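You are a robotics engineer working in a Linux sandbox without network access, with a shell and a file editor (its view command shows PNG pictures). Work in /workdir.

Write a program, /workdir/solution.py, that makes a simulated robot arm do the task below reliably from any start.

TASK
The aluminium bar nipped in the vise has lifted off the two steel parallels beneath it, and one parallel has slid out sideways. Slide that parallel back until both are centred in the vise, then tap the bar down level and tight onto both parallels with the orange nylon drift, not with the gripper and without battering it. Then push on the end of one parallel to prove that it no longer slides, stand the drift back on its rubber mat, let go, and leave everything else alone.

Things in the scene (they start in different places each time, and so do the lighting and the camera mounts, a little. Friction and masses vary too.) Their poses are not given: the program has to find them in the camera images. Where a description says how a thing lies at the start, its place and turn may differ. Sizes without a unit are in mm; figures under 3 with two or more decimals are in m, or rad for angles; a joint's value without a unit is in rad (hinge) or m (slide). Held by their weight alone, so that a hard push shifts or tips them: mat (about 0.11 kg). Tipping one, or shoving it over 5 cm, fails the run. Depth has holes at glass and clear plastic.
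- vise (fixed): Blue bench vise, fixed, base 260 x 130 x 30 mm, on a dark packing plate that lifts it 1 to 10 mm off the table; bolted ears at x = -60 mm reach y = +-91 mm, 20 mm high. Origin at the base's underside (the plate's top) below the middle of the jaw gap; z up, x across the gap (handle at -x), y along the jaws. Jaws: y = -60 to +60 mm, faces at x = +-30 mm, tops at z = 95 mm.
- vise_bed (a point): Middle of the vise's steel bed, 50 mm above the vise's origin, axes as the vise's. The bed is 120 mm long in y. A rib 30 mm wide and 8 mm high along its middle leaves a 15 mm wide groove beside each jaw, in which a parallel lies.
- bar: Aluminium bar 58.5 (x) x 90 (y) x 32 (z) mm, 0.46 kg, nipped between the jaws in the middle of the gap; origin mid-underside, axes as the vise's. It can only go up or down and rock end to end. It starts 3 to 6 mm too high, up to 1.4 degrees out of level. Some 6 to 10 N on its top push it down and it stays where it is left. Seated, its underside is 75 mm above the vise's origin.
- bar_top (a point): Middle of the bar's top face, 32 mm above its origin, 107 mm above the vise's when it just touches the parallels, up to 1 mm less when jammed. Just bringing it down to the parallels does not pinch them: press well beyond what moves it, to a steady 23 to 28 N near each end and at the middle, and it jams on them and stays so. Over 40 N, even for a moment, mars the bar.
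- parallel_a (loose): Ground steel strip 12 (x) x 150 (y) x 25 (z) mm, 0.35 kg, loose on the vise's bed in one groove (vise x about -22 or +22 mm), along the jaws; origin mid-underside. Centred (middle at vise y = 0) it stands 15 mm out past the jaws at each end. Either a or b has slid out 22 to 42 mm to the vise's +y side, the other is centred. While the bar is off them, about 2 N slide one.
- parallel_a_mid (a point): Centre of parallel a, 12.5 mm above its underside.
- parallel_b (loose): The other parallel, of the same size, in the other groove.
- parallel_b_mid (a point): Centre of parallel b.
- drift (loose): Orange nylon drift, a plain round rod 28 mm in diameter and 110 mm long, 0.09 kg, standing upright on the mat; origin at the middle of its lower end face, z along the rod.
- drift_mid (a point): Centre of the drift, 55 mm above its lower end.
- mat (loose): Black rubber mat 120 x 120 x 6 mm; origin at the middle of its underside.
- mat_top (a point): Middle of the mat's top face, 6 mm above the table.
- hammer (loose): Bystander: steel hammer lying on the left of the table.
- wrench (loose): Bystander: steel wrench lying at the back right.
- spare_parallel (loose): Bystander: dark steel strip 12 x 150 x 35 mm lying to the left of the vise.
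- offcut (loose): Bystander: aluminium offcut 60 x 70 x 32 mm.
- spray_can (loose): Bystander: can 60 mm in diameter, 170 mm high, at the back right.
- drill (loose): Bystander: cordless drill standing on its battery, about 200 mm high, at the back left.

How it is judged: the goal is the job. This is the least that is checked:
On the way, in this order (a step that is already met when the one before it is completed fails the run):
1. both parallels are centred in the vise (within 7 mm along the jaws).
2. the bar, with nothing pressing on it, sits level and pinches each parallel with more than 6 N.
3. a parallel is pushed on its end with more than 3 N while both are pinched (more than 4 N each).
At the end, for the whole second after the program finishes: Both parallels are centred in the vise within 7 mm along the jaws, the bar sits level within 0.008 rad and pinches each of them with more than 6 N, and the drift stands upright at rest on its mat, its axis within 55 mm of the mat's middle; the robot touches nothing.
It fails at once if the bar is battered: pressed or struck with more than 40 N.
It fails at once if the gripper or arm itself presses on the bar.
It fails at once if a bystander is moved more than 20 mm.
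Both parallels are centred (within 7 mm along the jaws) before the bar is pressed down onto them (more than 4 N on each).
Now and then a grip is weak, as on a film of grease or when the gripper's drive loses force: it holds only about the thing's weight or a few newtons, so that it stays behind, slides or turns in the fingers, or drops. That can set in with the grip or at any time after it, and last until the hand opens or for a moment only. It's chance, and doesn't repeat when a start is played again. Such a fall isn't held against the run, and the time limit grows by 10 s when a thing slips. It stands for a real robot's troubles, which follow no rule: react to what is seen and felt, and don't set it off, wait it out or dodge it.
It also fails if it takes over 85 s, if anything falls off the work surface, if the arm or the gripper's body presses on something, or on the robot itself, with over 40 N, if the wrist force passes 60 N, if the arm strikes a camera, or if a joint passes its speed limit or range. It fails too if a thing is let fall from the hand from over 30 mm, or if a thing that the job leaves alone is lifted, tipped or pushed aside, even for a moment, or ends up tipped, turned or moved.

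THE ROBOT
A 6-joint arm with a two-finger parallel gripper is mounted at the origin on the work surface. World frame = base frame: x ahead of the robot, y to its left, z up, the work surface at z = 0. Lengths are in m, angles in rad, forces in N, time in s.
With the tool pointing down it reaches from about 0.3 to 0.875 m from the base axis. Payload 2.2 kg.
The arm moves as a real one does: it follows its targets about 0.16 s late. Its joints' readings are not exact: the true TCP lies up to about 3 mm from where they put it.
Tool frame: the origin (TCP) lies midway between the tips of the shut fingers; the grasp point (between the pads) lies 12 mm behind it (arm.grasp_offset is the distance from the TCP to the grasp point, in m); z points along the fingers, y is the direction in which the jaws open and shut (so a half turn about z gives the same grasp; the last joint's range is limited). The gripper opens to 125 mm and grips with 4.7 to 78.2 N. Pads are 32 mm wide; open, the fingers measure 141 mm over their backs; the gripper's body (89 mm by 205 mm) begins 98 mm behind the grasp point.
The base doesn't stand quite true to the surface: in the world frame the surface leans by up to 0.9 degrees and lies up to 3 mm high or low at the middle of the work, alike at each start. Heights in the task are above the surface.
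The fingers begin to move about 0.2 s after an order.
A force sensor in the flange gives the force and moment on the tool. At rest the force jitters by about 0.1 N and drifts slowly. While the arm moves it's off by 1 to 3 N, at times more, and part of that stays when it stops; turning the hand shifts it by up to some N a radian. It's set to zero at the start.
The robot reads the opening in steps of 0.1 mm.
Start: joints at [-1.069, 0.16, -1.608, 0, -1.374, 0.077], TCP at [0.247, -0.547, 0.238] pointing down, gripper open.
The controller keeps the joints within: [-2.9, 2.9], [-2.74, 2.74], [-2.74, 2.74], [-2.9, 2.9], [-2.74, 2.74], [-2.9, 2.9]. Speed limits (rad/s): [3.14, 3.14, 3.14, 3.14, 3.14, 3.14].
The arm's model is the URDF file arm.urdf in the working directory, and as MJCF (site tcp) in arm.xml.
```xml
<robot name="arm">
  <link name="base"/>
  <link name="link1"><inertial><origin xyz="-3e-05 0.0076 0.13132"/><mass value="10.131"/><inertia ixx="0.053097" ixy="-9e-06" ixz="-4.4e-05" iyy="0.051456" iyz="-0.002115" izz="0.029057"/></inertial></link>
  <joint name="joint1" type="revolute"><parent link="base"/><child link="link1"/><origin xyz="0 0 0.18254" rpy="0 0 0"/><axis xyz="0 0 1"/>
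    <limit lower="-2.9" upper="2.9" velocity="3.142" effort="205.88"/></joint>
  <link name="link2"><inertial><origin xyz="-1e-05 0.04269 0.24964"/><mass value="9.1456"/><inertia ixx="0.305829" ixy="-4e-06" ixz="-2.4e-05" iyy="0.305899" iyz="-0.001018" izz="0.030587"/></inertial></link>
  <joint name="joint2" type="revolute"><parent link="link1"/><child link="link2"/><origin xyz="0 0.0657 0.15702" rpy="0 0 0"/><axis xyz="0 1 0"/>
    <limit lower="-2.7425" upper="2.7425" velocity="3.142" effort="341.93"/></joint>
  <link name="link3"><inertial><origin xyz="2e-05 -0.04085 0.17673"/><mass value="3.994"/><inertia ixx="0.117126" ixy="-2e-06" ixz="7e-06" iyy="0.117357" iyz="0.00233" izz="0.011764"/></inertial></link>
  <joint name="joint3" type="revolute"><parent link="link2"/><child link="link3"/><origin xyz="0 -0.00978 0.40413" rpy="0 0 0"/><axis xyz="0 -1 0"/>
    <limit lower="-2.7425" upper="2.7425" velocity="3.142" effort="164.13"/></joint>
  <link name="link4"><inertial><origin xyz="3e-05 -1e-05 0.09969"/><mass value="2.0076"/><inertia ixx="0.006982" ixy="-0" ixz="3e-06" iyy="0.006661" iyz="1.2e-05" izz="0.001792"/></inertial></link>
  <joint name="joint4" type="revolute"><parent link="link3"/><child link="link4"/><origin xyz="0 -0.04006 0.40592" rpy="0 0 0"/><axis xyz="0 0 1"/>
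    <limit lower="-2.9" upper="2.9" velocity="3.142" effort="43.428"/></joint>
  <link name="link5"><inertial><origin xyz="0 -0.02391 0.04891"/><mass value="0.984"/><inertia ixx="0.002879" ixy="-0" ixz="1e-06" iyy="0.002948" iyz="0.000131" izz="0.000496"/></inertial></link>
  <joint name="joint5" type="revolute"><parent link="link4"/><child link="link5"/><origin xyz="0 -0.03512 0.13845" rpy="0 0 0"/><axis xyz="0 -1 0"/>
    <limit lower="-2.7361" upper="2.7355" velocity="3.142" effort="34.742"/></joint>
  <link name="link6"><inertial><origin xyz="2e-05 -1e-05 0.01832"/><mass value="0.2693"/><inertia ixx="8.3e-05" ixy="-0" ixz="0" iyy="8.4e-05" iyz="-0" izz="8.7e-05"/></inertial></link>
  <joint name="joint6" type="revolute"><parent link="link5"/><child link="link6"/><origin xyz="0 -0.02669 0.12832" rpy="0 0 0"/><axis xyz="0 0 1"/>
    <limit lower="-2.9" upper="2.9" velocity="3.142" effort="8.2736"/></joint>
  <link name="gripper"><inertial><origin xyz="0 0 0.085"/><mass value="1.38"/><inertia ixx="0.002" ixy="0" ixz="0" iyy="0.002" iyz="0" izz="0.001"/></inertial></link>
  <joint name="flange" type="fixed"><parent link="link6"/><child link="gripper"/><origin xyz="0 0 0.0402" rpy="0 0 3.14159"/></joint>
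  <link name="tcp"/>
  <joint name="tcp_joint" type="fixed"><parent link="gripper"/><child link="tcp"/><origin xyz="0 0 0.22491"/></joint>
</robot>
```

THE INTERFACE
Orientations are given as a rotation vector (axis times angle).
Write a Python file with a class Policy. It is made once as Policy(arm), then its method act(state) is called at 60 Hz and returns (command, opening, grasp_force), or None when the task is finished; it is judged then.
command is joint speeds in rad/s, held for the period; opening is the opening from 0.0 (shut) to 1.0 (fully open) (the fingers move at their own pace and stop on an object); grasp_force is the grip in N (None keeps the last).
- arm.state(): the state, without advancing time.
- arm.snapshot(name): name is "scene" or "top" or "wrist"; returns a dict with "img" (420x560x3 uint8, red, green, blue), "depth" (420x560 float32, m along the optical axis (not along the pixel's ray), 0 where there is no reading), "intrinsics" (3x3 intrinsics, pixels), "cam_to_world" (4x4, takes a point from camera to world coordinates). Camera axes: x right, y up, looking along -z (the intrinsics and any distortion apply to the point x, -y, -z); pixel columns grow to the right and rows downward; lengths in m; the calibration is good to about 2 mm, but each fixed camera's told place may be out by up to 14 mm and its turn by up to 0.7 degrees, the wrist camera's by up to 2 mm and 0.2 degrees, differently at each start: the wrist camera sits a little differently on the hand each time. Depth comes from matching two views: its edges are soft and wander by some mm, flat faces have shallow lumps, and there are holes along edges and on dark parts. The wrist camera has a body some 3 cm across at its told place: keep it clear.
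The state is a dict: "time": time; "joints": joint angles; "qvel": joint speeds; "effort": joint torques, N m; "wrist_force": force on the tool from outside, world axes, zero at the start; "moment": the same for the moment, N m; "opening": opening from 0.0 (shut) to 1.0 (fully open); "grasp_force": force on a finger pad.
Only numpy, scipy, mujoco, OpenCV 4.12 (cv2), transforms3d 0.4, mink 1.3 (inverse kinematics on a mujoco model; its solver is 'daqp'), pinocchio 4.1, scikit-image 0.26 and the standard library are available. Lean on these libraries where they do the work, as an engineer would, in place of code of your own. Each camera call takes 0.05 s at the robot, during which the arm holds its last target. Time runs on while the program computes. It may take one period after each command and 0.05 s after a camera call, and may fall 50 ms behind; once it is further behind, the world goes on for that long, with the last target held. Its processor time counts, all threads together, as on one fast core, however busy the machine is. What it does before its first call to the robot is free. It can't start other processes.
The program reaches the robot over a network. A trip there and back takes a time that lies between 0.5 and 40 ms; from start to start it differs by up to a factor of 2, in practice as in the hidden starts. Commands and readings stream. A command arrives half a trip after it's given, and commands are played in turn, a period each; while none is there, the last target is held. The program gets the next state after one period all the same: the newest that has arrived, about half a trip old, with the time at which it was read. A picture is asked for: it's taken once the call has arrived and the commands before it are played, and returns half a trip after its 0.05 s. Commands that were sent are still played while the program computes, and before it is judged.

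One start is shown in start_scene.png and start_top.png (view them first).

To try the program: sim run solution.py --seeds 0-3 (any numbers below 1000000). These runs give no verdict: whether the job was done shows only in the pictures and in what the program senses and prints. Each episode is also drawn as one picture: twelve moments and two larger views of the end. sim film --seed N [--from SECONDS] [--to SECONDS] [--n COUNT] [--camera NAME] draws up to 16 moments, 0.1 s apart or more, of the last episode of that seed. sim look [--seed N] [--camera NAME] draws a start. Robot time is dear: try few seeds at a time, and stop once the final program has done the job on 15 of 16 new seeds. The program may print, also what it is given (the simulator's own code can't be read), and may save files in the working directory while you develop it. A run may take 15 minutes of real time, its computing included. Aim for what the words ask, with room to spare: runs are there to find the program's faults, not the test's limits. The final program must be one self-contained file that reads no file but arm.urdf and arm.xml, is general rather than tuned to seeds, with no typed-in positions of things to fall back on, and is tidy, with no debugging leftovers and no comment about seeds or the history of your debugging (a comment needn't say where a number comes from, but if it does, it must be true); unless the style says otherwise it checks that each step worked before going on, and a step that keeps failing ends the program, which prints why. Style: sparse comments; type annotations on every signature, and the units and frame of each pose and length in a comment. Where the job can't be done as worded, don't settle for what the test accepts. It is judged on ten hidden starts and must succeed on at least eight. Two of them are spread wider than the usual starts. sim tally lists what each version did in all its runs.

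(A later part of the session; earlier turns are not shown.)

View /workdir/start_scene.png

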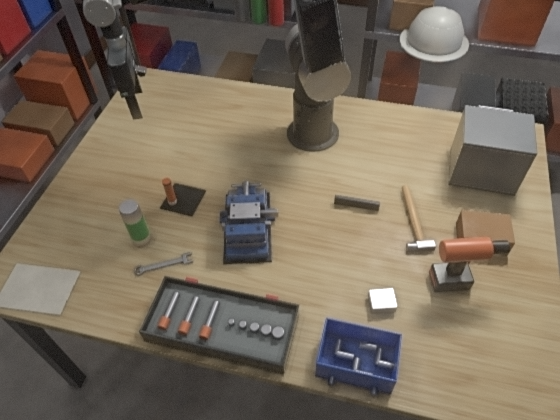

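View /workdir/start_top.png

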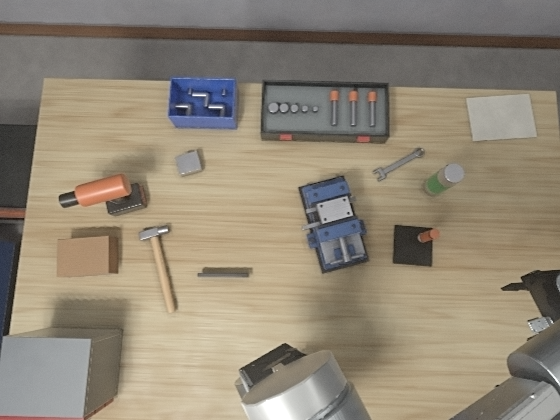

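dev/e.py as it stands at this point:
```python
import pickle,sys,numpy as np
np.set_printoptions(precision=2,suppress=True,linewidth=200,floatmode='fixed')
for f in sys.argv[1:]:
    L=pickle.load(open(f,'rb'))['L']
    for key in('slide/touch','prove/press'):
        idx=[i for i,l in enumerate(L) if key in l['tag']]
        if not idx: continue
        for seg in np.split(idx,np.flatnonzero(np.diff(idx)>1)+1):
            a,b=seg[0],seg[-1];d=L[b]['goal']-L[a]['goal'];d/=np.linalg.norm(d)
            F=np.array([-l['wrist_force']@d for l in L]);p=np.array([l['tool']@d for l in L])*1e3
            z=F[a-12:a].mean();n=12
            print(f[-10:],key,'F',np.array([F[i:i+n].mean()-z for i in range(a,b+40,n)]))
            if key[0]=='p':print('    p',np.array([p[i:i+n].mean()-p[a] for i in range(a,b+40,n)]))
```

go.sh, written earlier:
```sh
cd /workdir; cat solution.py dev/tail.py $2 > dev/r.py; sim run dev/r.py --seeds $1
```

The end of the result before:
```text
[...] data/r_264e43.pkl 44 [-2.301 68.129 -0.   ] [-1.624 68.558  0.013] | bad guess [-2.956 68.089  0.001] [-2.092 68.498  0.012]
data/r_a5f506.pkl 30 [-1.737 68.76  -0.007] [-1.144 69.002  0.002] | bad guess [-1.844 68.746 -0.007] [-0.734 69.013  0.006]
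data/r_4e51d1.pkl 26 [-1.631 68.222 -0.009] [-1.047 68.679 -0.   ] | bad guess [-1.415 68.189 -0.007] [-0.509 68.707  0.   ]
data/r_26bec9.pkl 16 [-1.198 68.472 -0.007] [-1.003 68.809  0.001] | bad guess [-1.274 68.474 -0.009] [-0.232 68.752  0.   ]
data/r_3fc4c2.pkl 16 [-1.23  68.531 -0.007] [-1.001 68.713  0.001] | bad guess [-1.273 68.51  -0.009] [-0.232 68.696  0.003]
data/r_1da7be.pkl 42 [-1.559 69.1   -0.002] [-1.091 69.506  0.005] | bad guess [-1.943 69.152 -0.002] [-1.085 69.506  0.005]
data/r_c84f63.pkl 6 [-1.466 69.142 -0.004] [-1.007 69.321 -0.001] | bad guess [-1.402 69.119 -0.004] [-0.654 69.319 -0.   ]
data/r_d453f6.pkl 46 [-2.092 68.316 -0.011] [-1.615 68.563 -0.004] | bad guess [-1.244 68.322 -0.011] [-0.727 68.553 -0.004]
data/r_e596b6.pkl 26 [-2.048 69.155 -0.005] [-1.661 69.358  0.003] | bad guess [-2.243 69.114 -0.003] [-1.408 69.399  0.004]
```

```bash
cd /workdir; cat > dev/drop.py <<'E'
_Q=Policy
class Policy(_Q):
    t0=None;delay=None
    def act(s,st):
        r=super().act(st)
        if r is None: return r
        if s.t0 is None and s.robot.holding:
            s.t0=st['time'];s.delay=0.9+2.1*((s.vise.frame[0,3]*1e4)%1)
        if s.t0 and s.t0+s.delay<st['time']<s.t0+s.delay+.3:
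            if not hasattr(s,'said'): s.said=1;print('%5.1f   [dev] loosen at'%st['time'],s.robot.tool[:3,3].round(3))
            return r[0],.031/.125,r[2]
        return r
    def pick(s,rod,view):
        print('%5.1f   [dev] pick'%s.robot.state['time'],rod.foot.round(3),rod.axis.round(2))
        yield from super().pick(rod,view)
        print('        held',s.held.foot.round(3),s.held.axis.round(2))
E
sh dev/go.sh 5,6,10,11 dev/drop.py
```

```text
seed 5: ran (73.11 s, 0.19 s of it while the program computed)
  peaks (forces smoothed over 0.04 s; joint_speed as a share of its limit): {'wrist_N': 25.89, 'joint_speed': 0.52}
  printed:
      3.1 s: parallels +29.7 and -2.7 mm off centre, bar +3.6 mm high, slope -0.0034
      8.8 s: parallels +1.5 and -1.9 mm off centre, bar +3.7 mm high, slope -0.0040
     11.2   [dev] pick [ 0.639 -0.269  0.008] [0. 0. 1.]
            held [-0.001  0.     0.069] [ 0. -0. -1.]
     15.2   [dev] loosen at [ 0.632 -0.236  0.209]
     15.4   [dev] weak=True gf 0.0 gap 27.9 persist/seat_and_prove/seat_bar/press_bar/travel/move
     15.7   [dev] weak=False gf 0.0 gap 21.7 persist/seat_and_prove/seat_bar/press_bar/travel/move/wait
     16.0 s: the drift has left the fingers
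     18.8   [dev] pick [ 0.598 -0.113  0.015] [-0.64  0.77  0.  ]
            held [0.059 0.    0.032] [-0.87 -0.   -0.5 ]
     32.6   [dev] pick [ 0.631 -0.261  0.008] [0. 0. 1.]
            held [-0.001 -0.     0.069] [ 0.  0. -1.]
     56.1 s: parallels +2.2 and -2.0 mm off centre, bar -0.4 mm high, slope +0.0006
     65.4 s: parallels +0.6 and -2.0 mm off centre, bar -0.4 mm high, slope -0.0005
     65.4 s: the parallel stood the push; it moved 1.5 mm
     71.7 s: done: the bar is tight on both parallels and the drift is on its mat
    /workdir/data/r_1f7346.pkl
seed 6: ran (71.99 s, 0.11 s of it while the program computed)
  peaks (forces smoothed over 0.04 s; joint_speed as a share of its limit): {'wrist_N': 26.06, 'joint_speed': 0.57}
  printed:
      2.2 s: parallels +34.2 and -0.2 mm off centre, bar +5.5 mm high, slope -0.0245
      8.2 s: parallels +0.2 and -0.4 mm off centre, bar +5.6 mm high, slope -0.0247
      9.8   [dev] pick [ 0.585 -0.411  0.007] [0. 0. 1.]
            held [-0.002 -0.     0.068] [ 0.  0. -1.]
     12.9   [dev] loosen at [ 0.583 -0.41   0.12 ]
     13.1   [dev] weak=True gf 0.0 gap 27.9 persist/seat_and_prove/seat_bar/press_bar/travel/move
     13.5   [dev] weak=False gf 0.0 gap 21.7 persist/seat_and_prove/seat_bar/press_bar/travel/move/wait
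     13.8 s: the drift has left the fingers
     16.4   [dev] pick [ 0.582 -0.455  0.014] [-0.12 -0.99  0.  ]
            held [-0.058 -0.     0.031] [ 0.87  0.   -0.5 ]
     33.4   [dev] pick [ 0.604 -0.39   0.007] [0. 0. 1.]
            held [-0.002  0.     0.068] [ 0. -0. -1.]
     56.5 s: parallels +1.1 and +0.7 mm off centre, bar -0.4 mm high, slope +0.0024
     64.7 s: parallels +0.7 and +0.7 mm off centre, bar -0.4 mm high, slope +0.0016
     64.7 s: the parallel stood the push; it moved 0.3 mm
     70.5 s: done: the bar is tight on both parallels and the drift is on its mat
    /workdir/data/r_0fabfe.pkl
seed 10: ran (48.04 s, 0.06 s of it while the program computed)
  peaks (forces smoothed over 0.04 s; joint_speed as a share of its limit): {'wrist_N': 25.91, 'joint_speed': 0.39}
  printed:
      2.2 s: parallels +24.6 and -0.4 mm off centre, bar +4.0 mm high, slope +0.0019
      7.8 s: parallels +2.1 and -0.6 mm off centre, bar +4.0 mm high, slope +0.0029
      9.1   [dev] pick [ 0.547 -0.273  0.006] [0. 0. 1.]
     11.3   [dev] weak=True gf 52.5 gap 27.1 persist/seat_and_prove/take_drift/pick/pick/move
     11.5   [dev] weak=False gf 70.1 gap 27.0 persist/seat_and_prove/take_drift/pick/pick/move/wait
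            held [-0.001  0.     0.07 ] [ 0. -0. -1.]
     14.2   [dev] loosen at [ 0.508 -0.113  0.193]
     14.4   [dev] weak=True gf 0.0 gap 27.9 persist/seat_and_prove/seat_bar/press_bar/move/wait
     14.7   [dev] weak=False gf 70.1 gap 27.1 persist/seat_and_prove/seat_bar/press_bar/press/nudge
     17.5   [dev] grip [-1.2  0.  69.7] [ 0.8  0.  73.1] [ 0. -0. -1.]
     30.8 s: parallels +2.3 and -0.7 mm off centre, bar -0.4 mm high, slope +0.0012
     41.1 s: parallels +1.2 and +0.2 mm off centre, bar -0.4 mm high, slope +0.0003
     41.1 s: the parallel stood the push; it moved 1.1 mm
     46.6 s: done: the bar is tight on both parallels and the drift is on its mat
    /workdir/data/r_27d29c.pkl
seed 11: ran (20.2 s, 0.2 s of it while the program computed)
  peaks (forces smoothed over 0.04 s; joint_speed as a share of its limit): {'wrist_N': 3.67, 'joint_speed': 0.4}
  printed:
      2.5 s: parallels +41.9 and +2.0 mm off centre, bar +4.5 mm high, slope +0.0078
      8.8 s: parallels -0.6 and +2.6 mm off centre, bar +4.6 mm high, slope +0.0092
     10.9   [dev] pick [ 0.335 -0.388  0.008] [0. 0. 1.]
     13.2   [dev] weak=True gf 39.3 gap 27.2 persist/seat_and_prove/take_drift/pick/pick/move
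     13.3   [dev] weak=False gf 70.6 gap 27.1 persist/seat_and_prove/take_drift/pick/pick/move/wait
            held [-0.002  0.     0.07 ] [ 0. -0. -1.]
     15.1   [dev] loosen at [ 0.394 -0.298  0.213]
     15.3   [dev] weak=True gf 0.0 gap 27.9 persist/seat_and_prove/seat_bar/press_bar/travel/move
     15.6   [dev] weak=False gf 0.0 gap 21.7 persist/seat_and_prove/seat_bar/press_bar/travel/move/wait
     15.9 s: the drift has left the fingers
     18.6   [dev] pick [ 0.499 -0.156  0.009] [0.41 0.51 0.75]
     18.6 s: stopped: there is no room to grasp the drift
    /workdir/data/r_1ce324.pkl
seed 5 drawn, picture: /workdir/pics/film_27_5.png
seed 6 drawn, picture: /workdir/pics/film_27_6.png
seed 10 drawn, picture: /workdir/pics/film_27_10.png
seed 11 drawn, picture: /workdir/pics/film_27_11.png
4 run
```

View /workdir/pics/film_27_11.png

```bash
cd /workdir; sim film --seed 6 --from 13 --to 34 --n 16; python dev/e.py data/r_{1f7346,0fabfe,27d29c}.pkl; cat > dev/ph.py <<'E'
import pickle,sys,itertools
L=pickle.load(open(sys.argv[1],'rb'))['L']
for k,g in itertools.groupby(L,key=lambda l:'/'.join(x for x in l['tag'].split('/') if x not in('wait','nudge','tick','persist','seat_and_prove'))):
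    g=list(g);print('%5.1f %4.1f %s'%(g[0]['time'],len(g)/60,k),(g[-1]['goal']*1e3).round())
E
python dev/ph.py data/r_0fabfe.pkl
```

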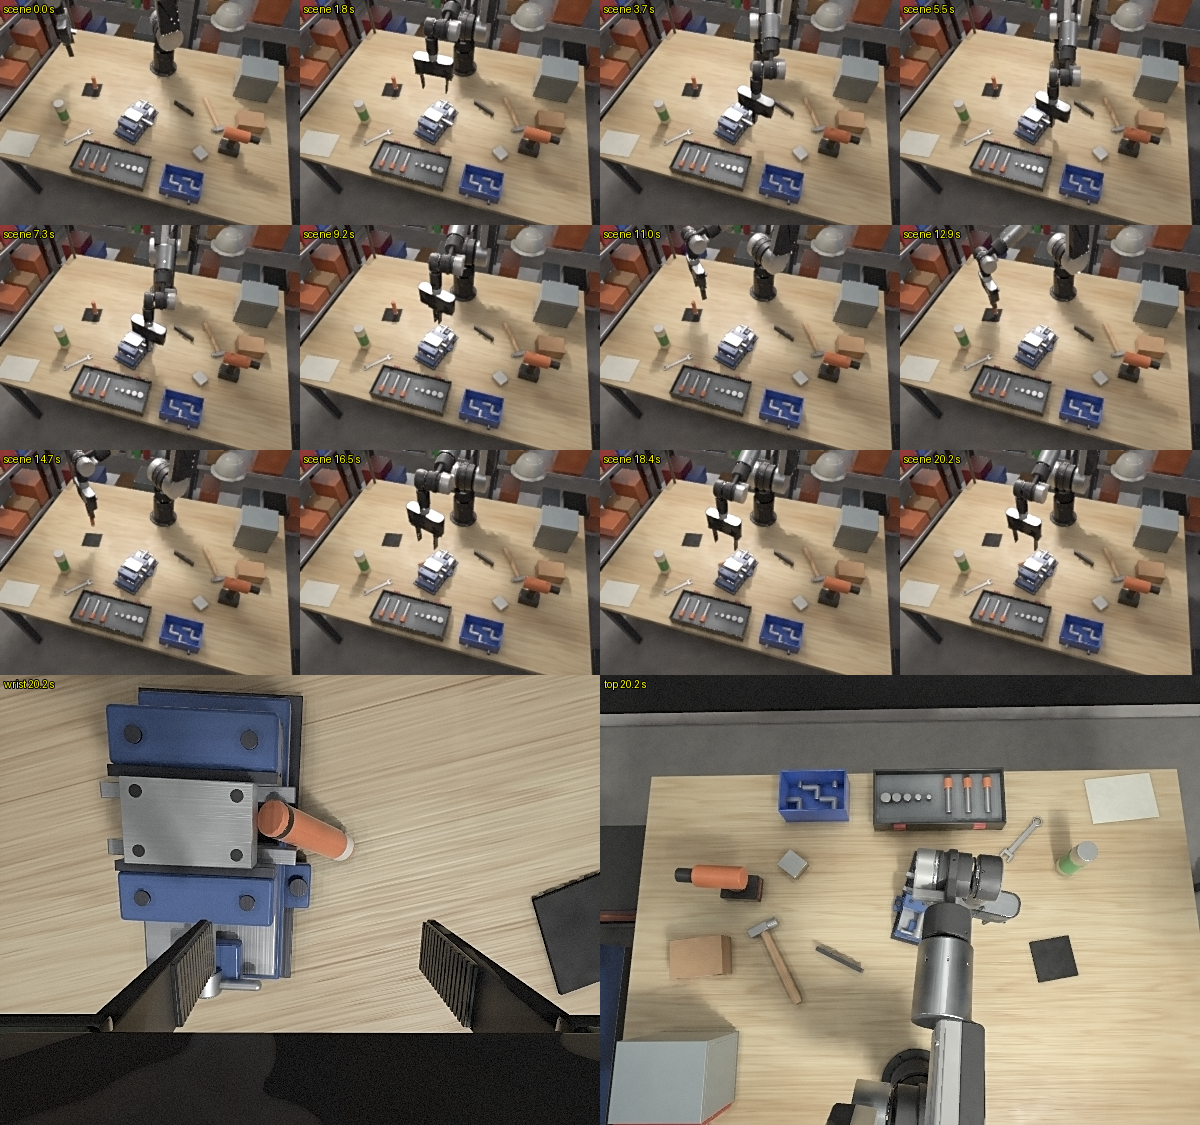

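```text
picture: /workdir/pics/part_0_6.png
1f7346.pkl slide/touch F [-0.07 -0.44  0.04  0.55  0.49  0.82  0.68  0.39  0.68  0.16 -0.58 -1.10 -0.34]
1f7346.pkl prove/press F [-0.02  0.10  0.37  0.59  0.44  0.36  0.32  0.22  0.18  0.25  0.27  0.19  0.15  0.24  0.95  1.70  2.22  2.79  3.09  3.51  4.03  3.98  1.73 -0.21 -1.22]
    p [ 0.04  0.27  0.64  0.90  1.18  1.49  1.82  2.14  2.46  2.72  3.05  3.39  3.73  3.96  4.03  4.11  4.18  4.25  4.30  4.34  4.48  4.89  4.42  1.40 -1.06]
0fabfe.pkl slide/touch F [-0.06 -0.06  1.13  1.23  1.12  0.98  1.17  1.12  1.28  1.26  0.37  0.17 -0.23]
0fabfe.pkl prove/press F [ 0.02  0.19  0.07  0.11  0.20  0.21  0.21  0.14  0.12  0.60  1.15  1.88  2.58  3.15  3.99  4.78  4.44 -0.36 -0.43 -0.33]
    p [ 0.02  0.28  0.66  0.99  1.30  1.62  1.91  2.16  2.50  2.71  2.79  2.86  2.93  2.98  3.05  3.12  3.14  0.35 -2.33 -2.87]
27d29c.pkl slide/touch F [-0.39 -0.44  0.42  0.39  0.48  0.88  0.74  0.59  0.00 -0.37 -0.66 -0.24]
27d29c.pkl prove/press F [-0.06 -0.09 -0.01  0.14 -0.02  0.06  0.15  0.15  0.14  0.28  0.17  0.08  0.04  0.07  0.14  0.36  0.35  0.87  1.45  2.13  2.80  3.21  3.76  4.42  3.74  0.25 -0.49 -0.14]
    p [ 0.03  0.28  0.63  0.97  1.31  1.59  1.85  2.19  2.52  2.85  3.18  3.49  3.84  4.17  4.51  4.85  5.16  5.35  5.42  5.49  5.56  5.63  5.69  5.89  6.16  3.39  0.62 -0.62]
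  0.0  2.1 survey/move [ 485. -150.  234.]
  2.2  1.2 centre_parallels/slide/travel/move [540. -18.  99.]
  3.4  0.9 centre_parallels/slide/move [540. -18.  64.]
  4.4  1.9 centre_parallels/slide/touch [536. -60.  64.]
  6.3  0.2 centre_parallels/slide/move [537. -52.  64.]
  6.5  1.2 centre_parallels/inspect_vise/travel/move [ 492. -140.  207.]
  7.7  0.5 centre_parallels/inspect_vise/travel [ 492. -140.  207.]
  8.2  1.0 take_drift/locate_drift/look_for_drift/travel/move [ 534. -372.  194.]
  9.3  0.5 take_drift/locate_drift/look_for_drift/travel [ 534. -372.  194.]
  9.8  0.6 take_drift/pick/pick/travel/move [ 585. -411.  140.]
 10.4  0.1 take_drift/pick/pick/travel [ 585. -411.  140.]
 10.5  1.0 take_drift/pick/pick/move [ 585. -411.   75.]
 11.5  0.5 take_drift/pick/pick/set_gap [ 585. -411.   75.]
 12.0  0.5 take_drift/pick/pick/move [ 585. -411.   90.]
 12.5  1.2 seat_bar/press_bar/travel/move [ 581. -382.  210.]
 13.8  0.9 take_drift/locate_drift/look_for_drift/travel/move [ 532. -370.  311.]
 14.7  0.5 take_drift/locate_drift/look_for_drift/travel [ 532. -370.  311.]
 15.2  0.8 take_drift/locate_drift/look_for_drift/travel/move [ 530. -472.  194.]
 16.0  0.5 take_drift/locate_drift/look_for_drift/travel [ 530. -472.  194.]
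 16.4  2.6 take_drift/pick/pick/travel/move [ 570. -553.   69.]
 19.1  0.1 take_drift/pick/pick/travel [ 570. -553.   69.]
 19.2  1.0 take_drift/pick/pick/move [ 574. -521.   13.]
 20.2  0.5 take_drift/pick/pick/set_gap [ 574. -521.   13.]
 20.7  0.5 take_drift/pick/pick/move [ 574. -521.   28.]
 21.2  5.2 take_drift/stand_on_mat/travel/move [ 601. -390.   84.]
 26.5  0.3 take_drift/stand_on_mat/travel [ 601. -390.   84.]
 26.8  0.6 take_drift/stand_on_mat/move [ 601. -390.   78.]
 27.4  0.9 take_drift/stand_on_mat/touch [ 601. -390.   70.]
 28.3  0.6 take_drift/stand_on_mat/let_go/set_gap [ 601. -390.   70.]
 28.9  0.6 take_drift/stand_on_mat/let_go/move [ 609. -325.  108.]
 29.5  3.5 take_drift/locate_drift/look_for_drift/travel/move [ 551. -355.  193.]
 33.0  0.5 take_drift/locate_drift/look_for_drift/travel [ 551. -355.  193.]
 33.4  0.6 take_drift/pick/pick/travel/move [ 604. -390.  140.]
 34.0  0.1 take_drift/pick/pick/travel [ 604. -390.  140.]
 34.2  1.0 take_drift/pick/pick/move [ 604. -390.   75.]
 35.1  0.5 take_drift/pick/pick/set_gap [ 604. -390.   75.]
 35.6  0.5 take_drift/pick/pick/move [ 604. -390.   90.]
 36.1  1.9 seat_bar/press_bar/travel/move [ 552. -145.  198.]
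 38.1  0.2 seat_bar/press_bar/travel [ 552. -145.  198.]
 38.3  0.7 seat_bar/press_bar/move [ 552. -145.  190.]
 39.0  3.4 seat_bar/press_bar/press [ 552. -145.  173.]
 42.4  1.2 seat_bar/press_bar/move [ 555. -116.  184.]
 43.7  2.6 seat_bar/press_bar/press [ 555. -116.  173.]
 46.3  1.7 seat_bar/press_bar/move [ 550. -174.  184.]
 48.1  2.7 seat_bar/press_bar/press [ 550. -174.  173.]
 50.8  1.2 seat_bar/press_bar/move [ 552. -145.  184.]
 52.1  2.6 seat_bar/press_bar/press [ 552. -145.  173.]
 54.7  0.3 seat_bar/press_bar/move [ 554. -145.  184.]
 55.0  1.0 seat_bar/inspect_vise/travel/move [ 491. -140.  207.]
 56.0  0.5 seat_bar/inspect_vise/travel [ 491. -140.  207.]
 56.5  0.9 prove/travel/move [538. -46. 187.]
 57.5  0.2 prove/travel [538. -46. 187.]
 57.7  2.0 prove/move [537. -51. 132.]
 59.8  3.2 prove/press [537. -55. 132.]
 62.9  0.2 prove/move [538. -47. 132.]
 63.1  1.1 prove/inspect_vise/travel/move [ 491. -142.  207.]
 64.3  0.5 prove/inspect_vise/travel [ 491. -142.  207.]
 64.7  2.0 put_drift_away/stand_on_mat/travel/move [ 603. -388.   86.]
 66.9  0.3 put_drift_away/stand_on_mat/travel [ 603. -388.   86.]
 67.2  0.6 put_drift_away/stand_on_mat/move [ 603. -388.   80.]
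 67.8  0.6 put_drift_away/stand_on_mat/touch [ 603. -388.   75.]
 68.4  0.6 put_drift_away/stand_on_mat/let_go/set_gap [ 603. -388.   75.]
 69.0  0.6 put_drift_away/stand_on_mat/let_go/move [ 603. -388.  150.]
 69.5  0.5 put_drift_away/locate_drift/look_for_drift/travel/move [ 551. -355.  193.]
 70.1  0.5 put_drift_away/locate_drift/look_for_drift/travel [ 551. -355.  193.]
 70.5  0.0  [ 551. -355.  193.]
```

View /workdir/pics/part_0_6.png

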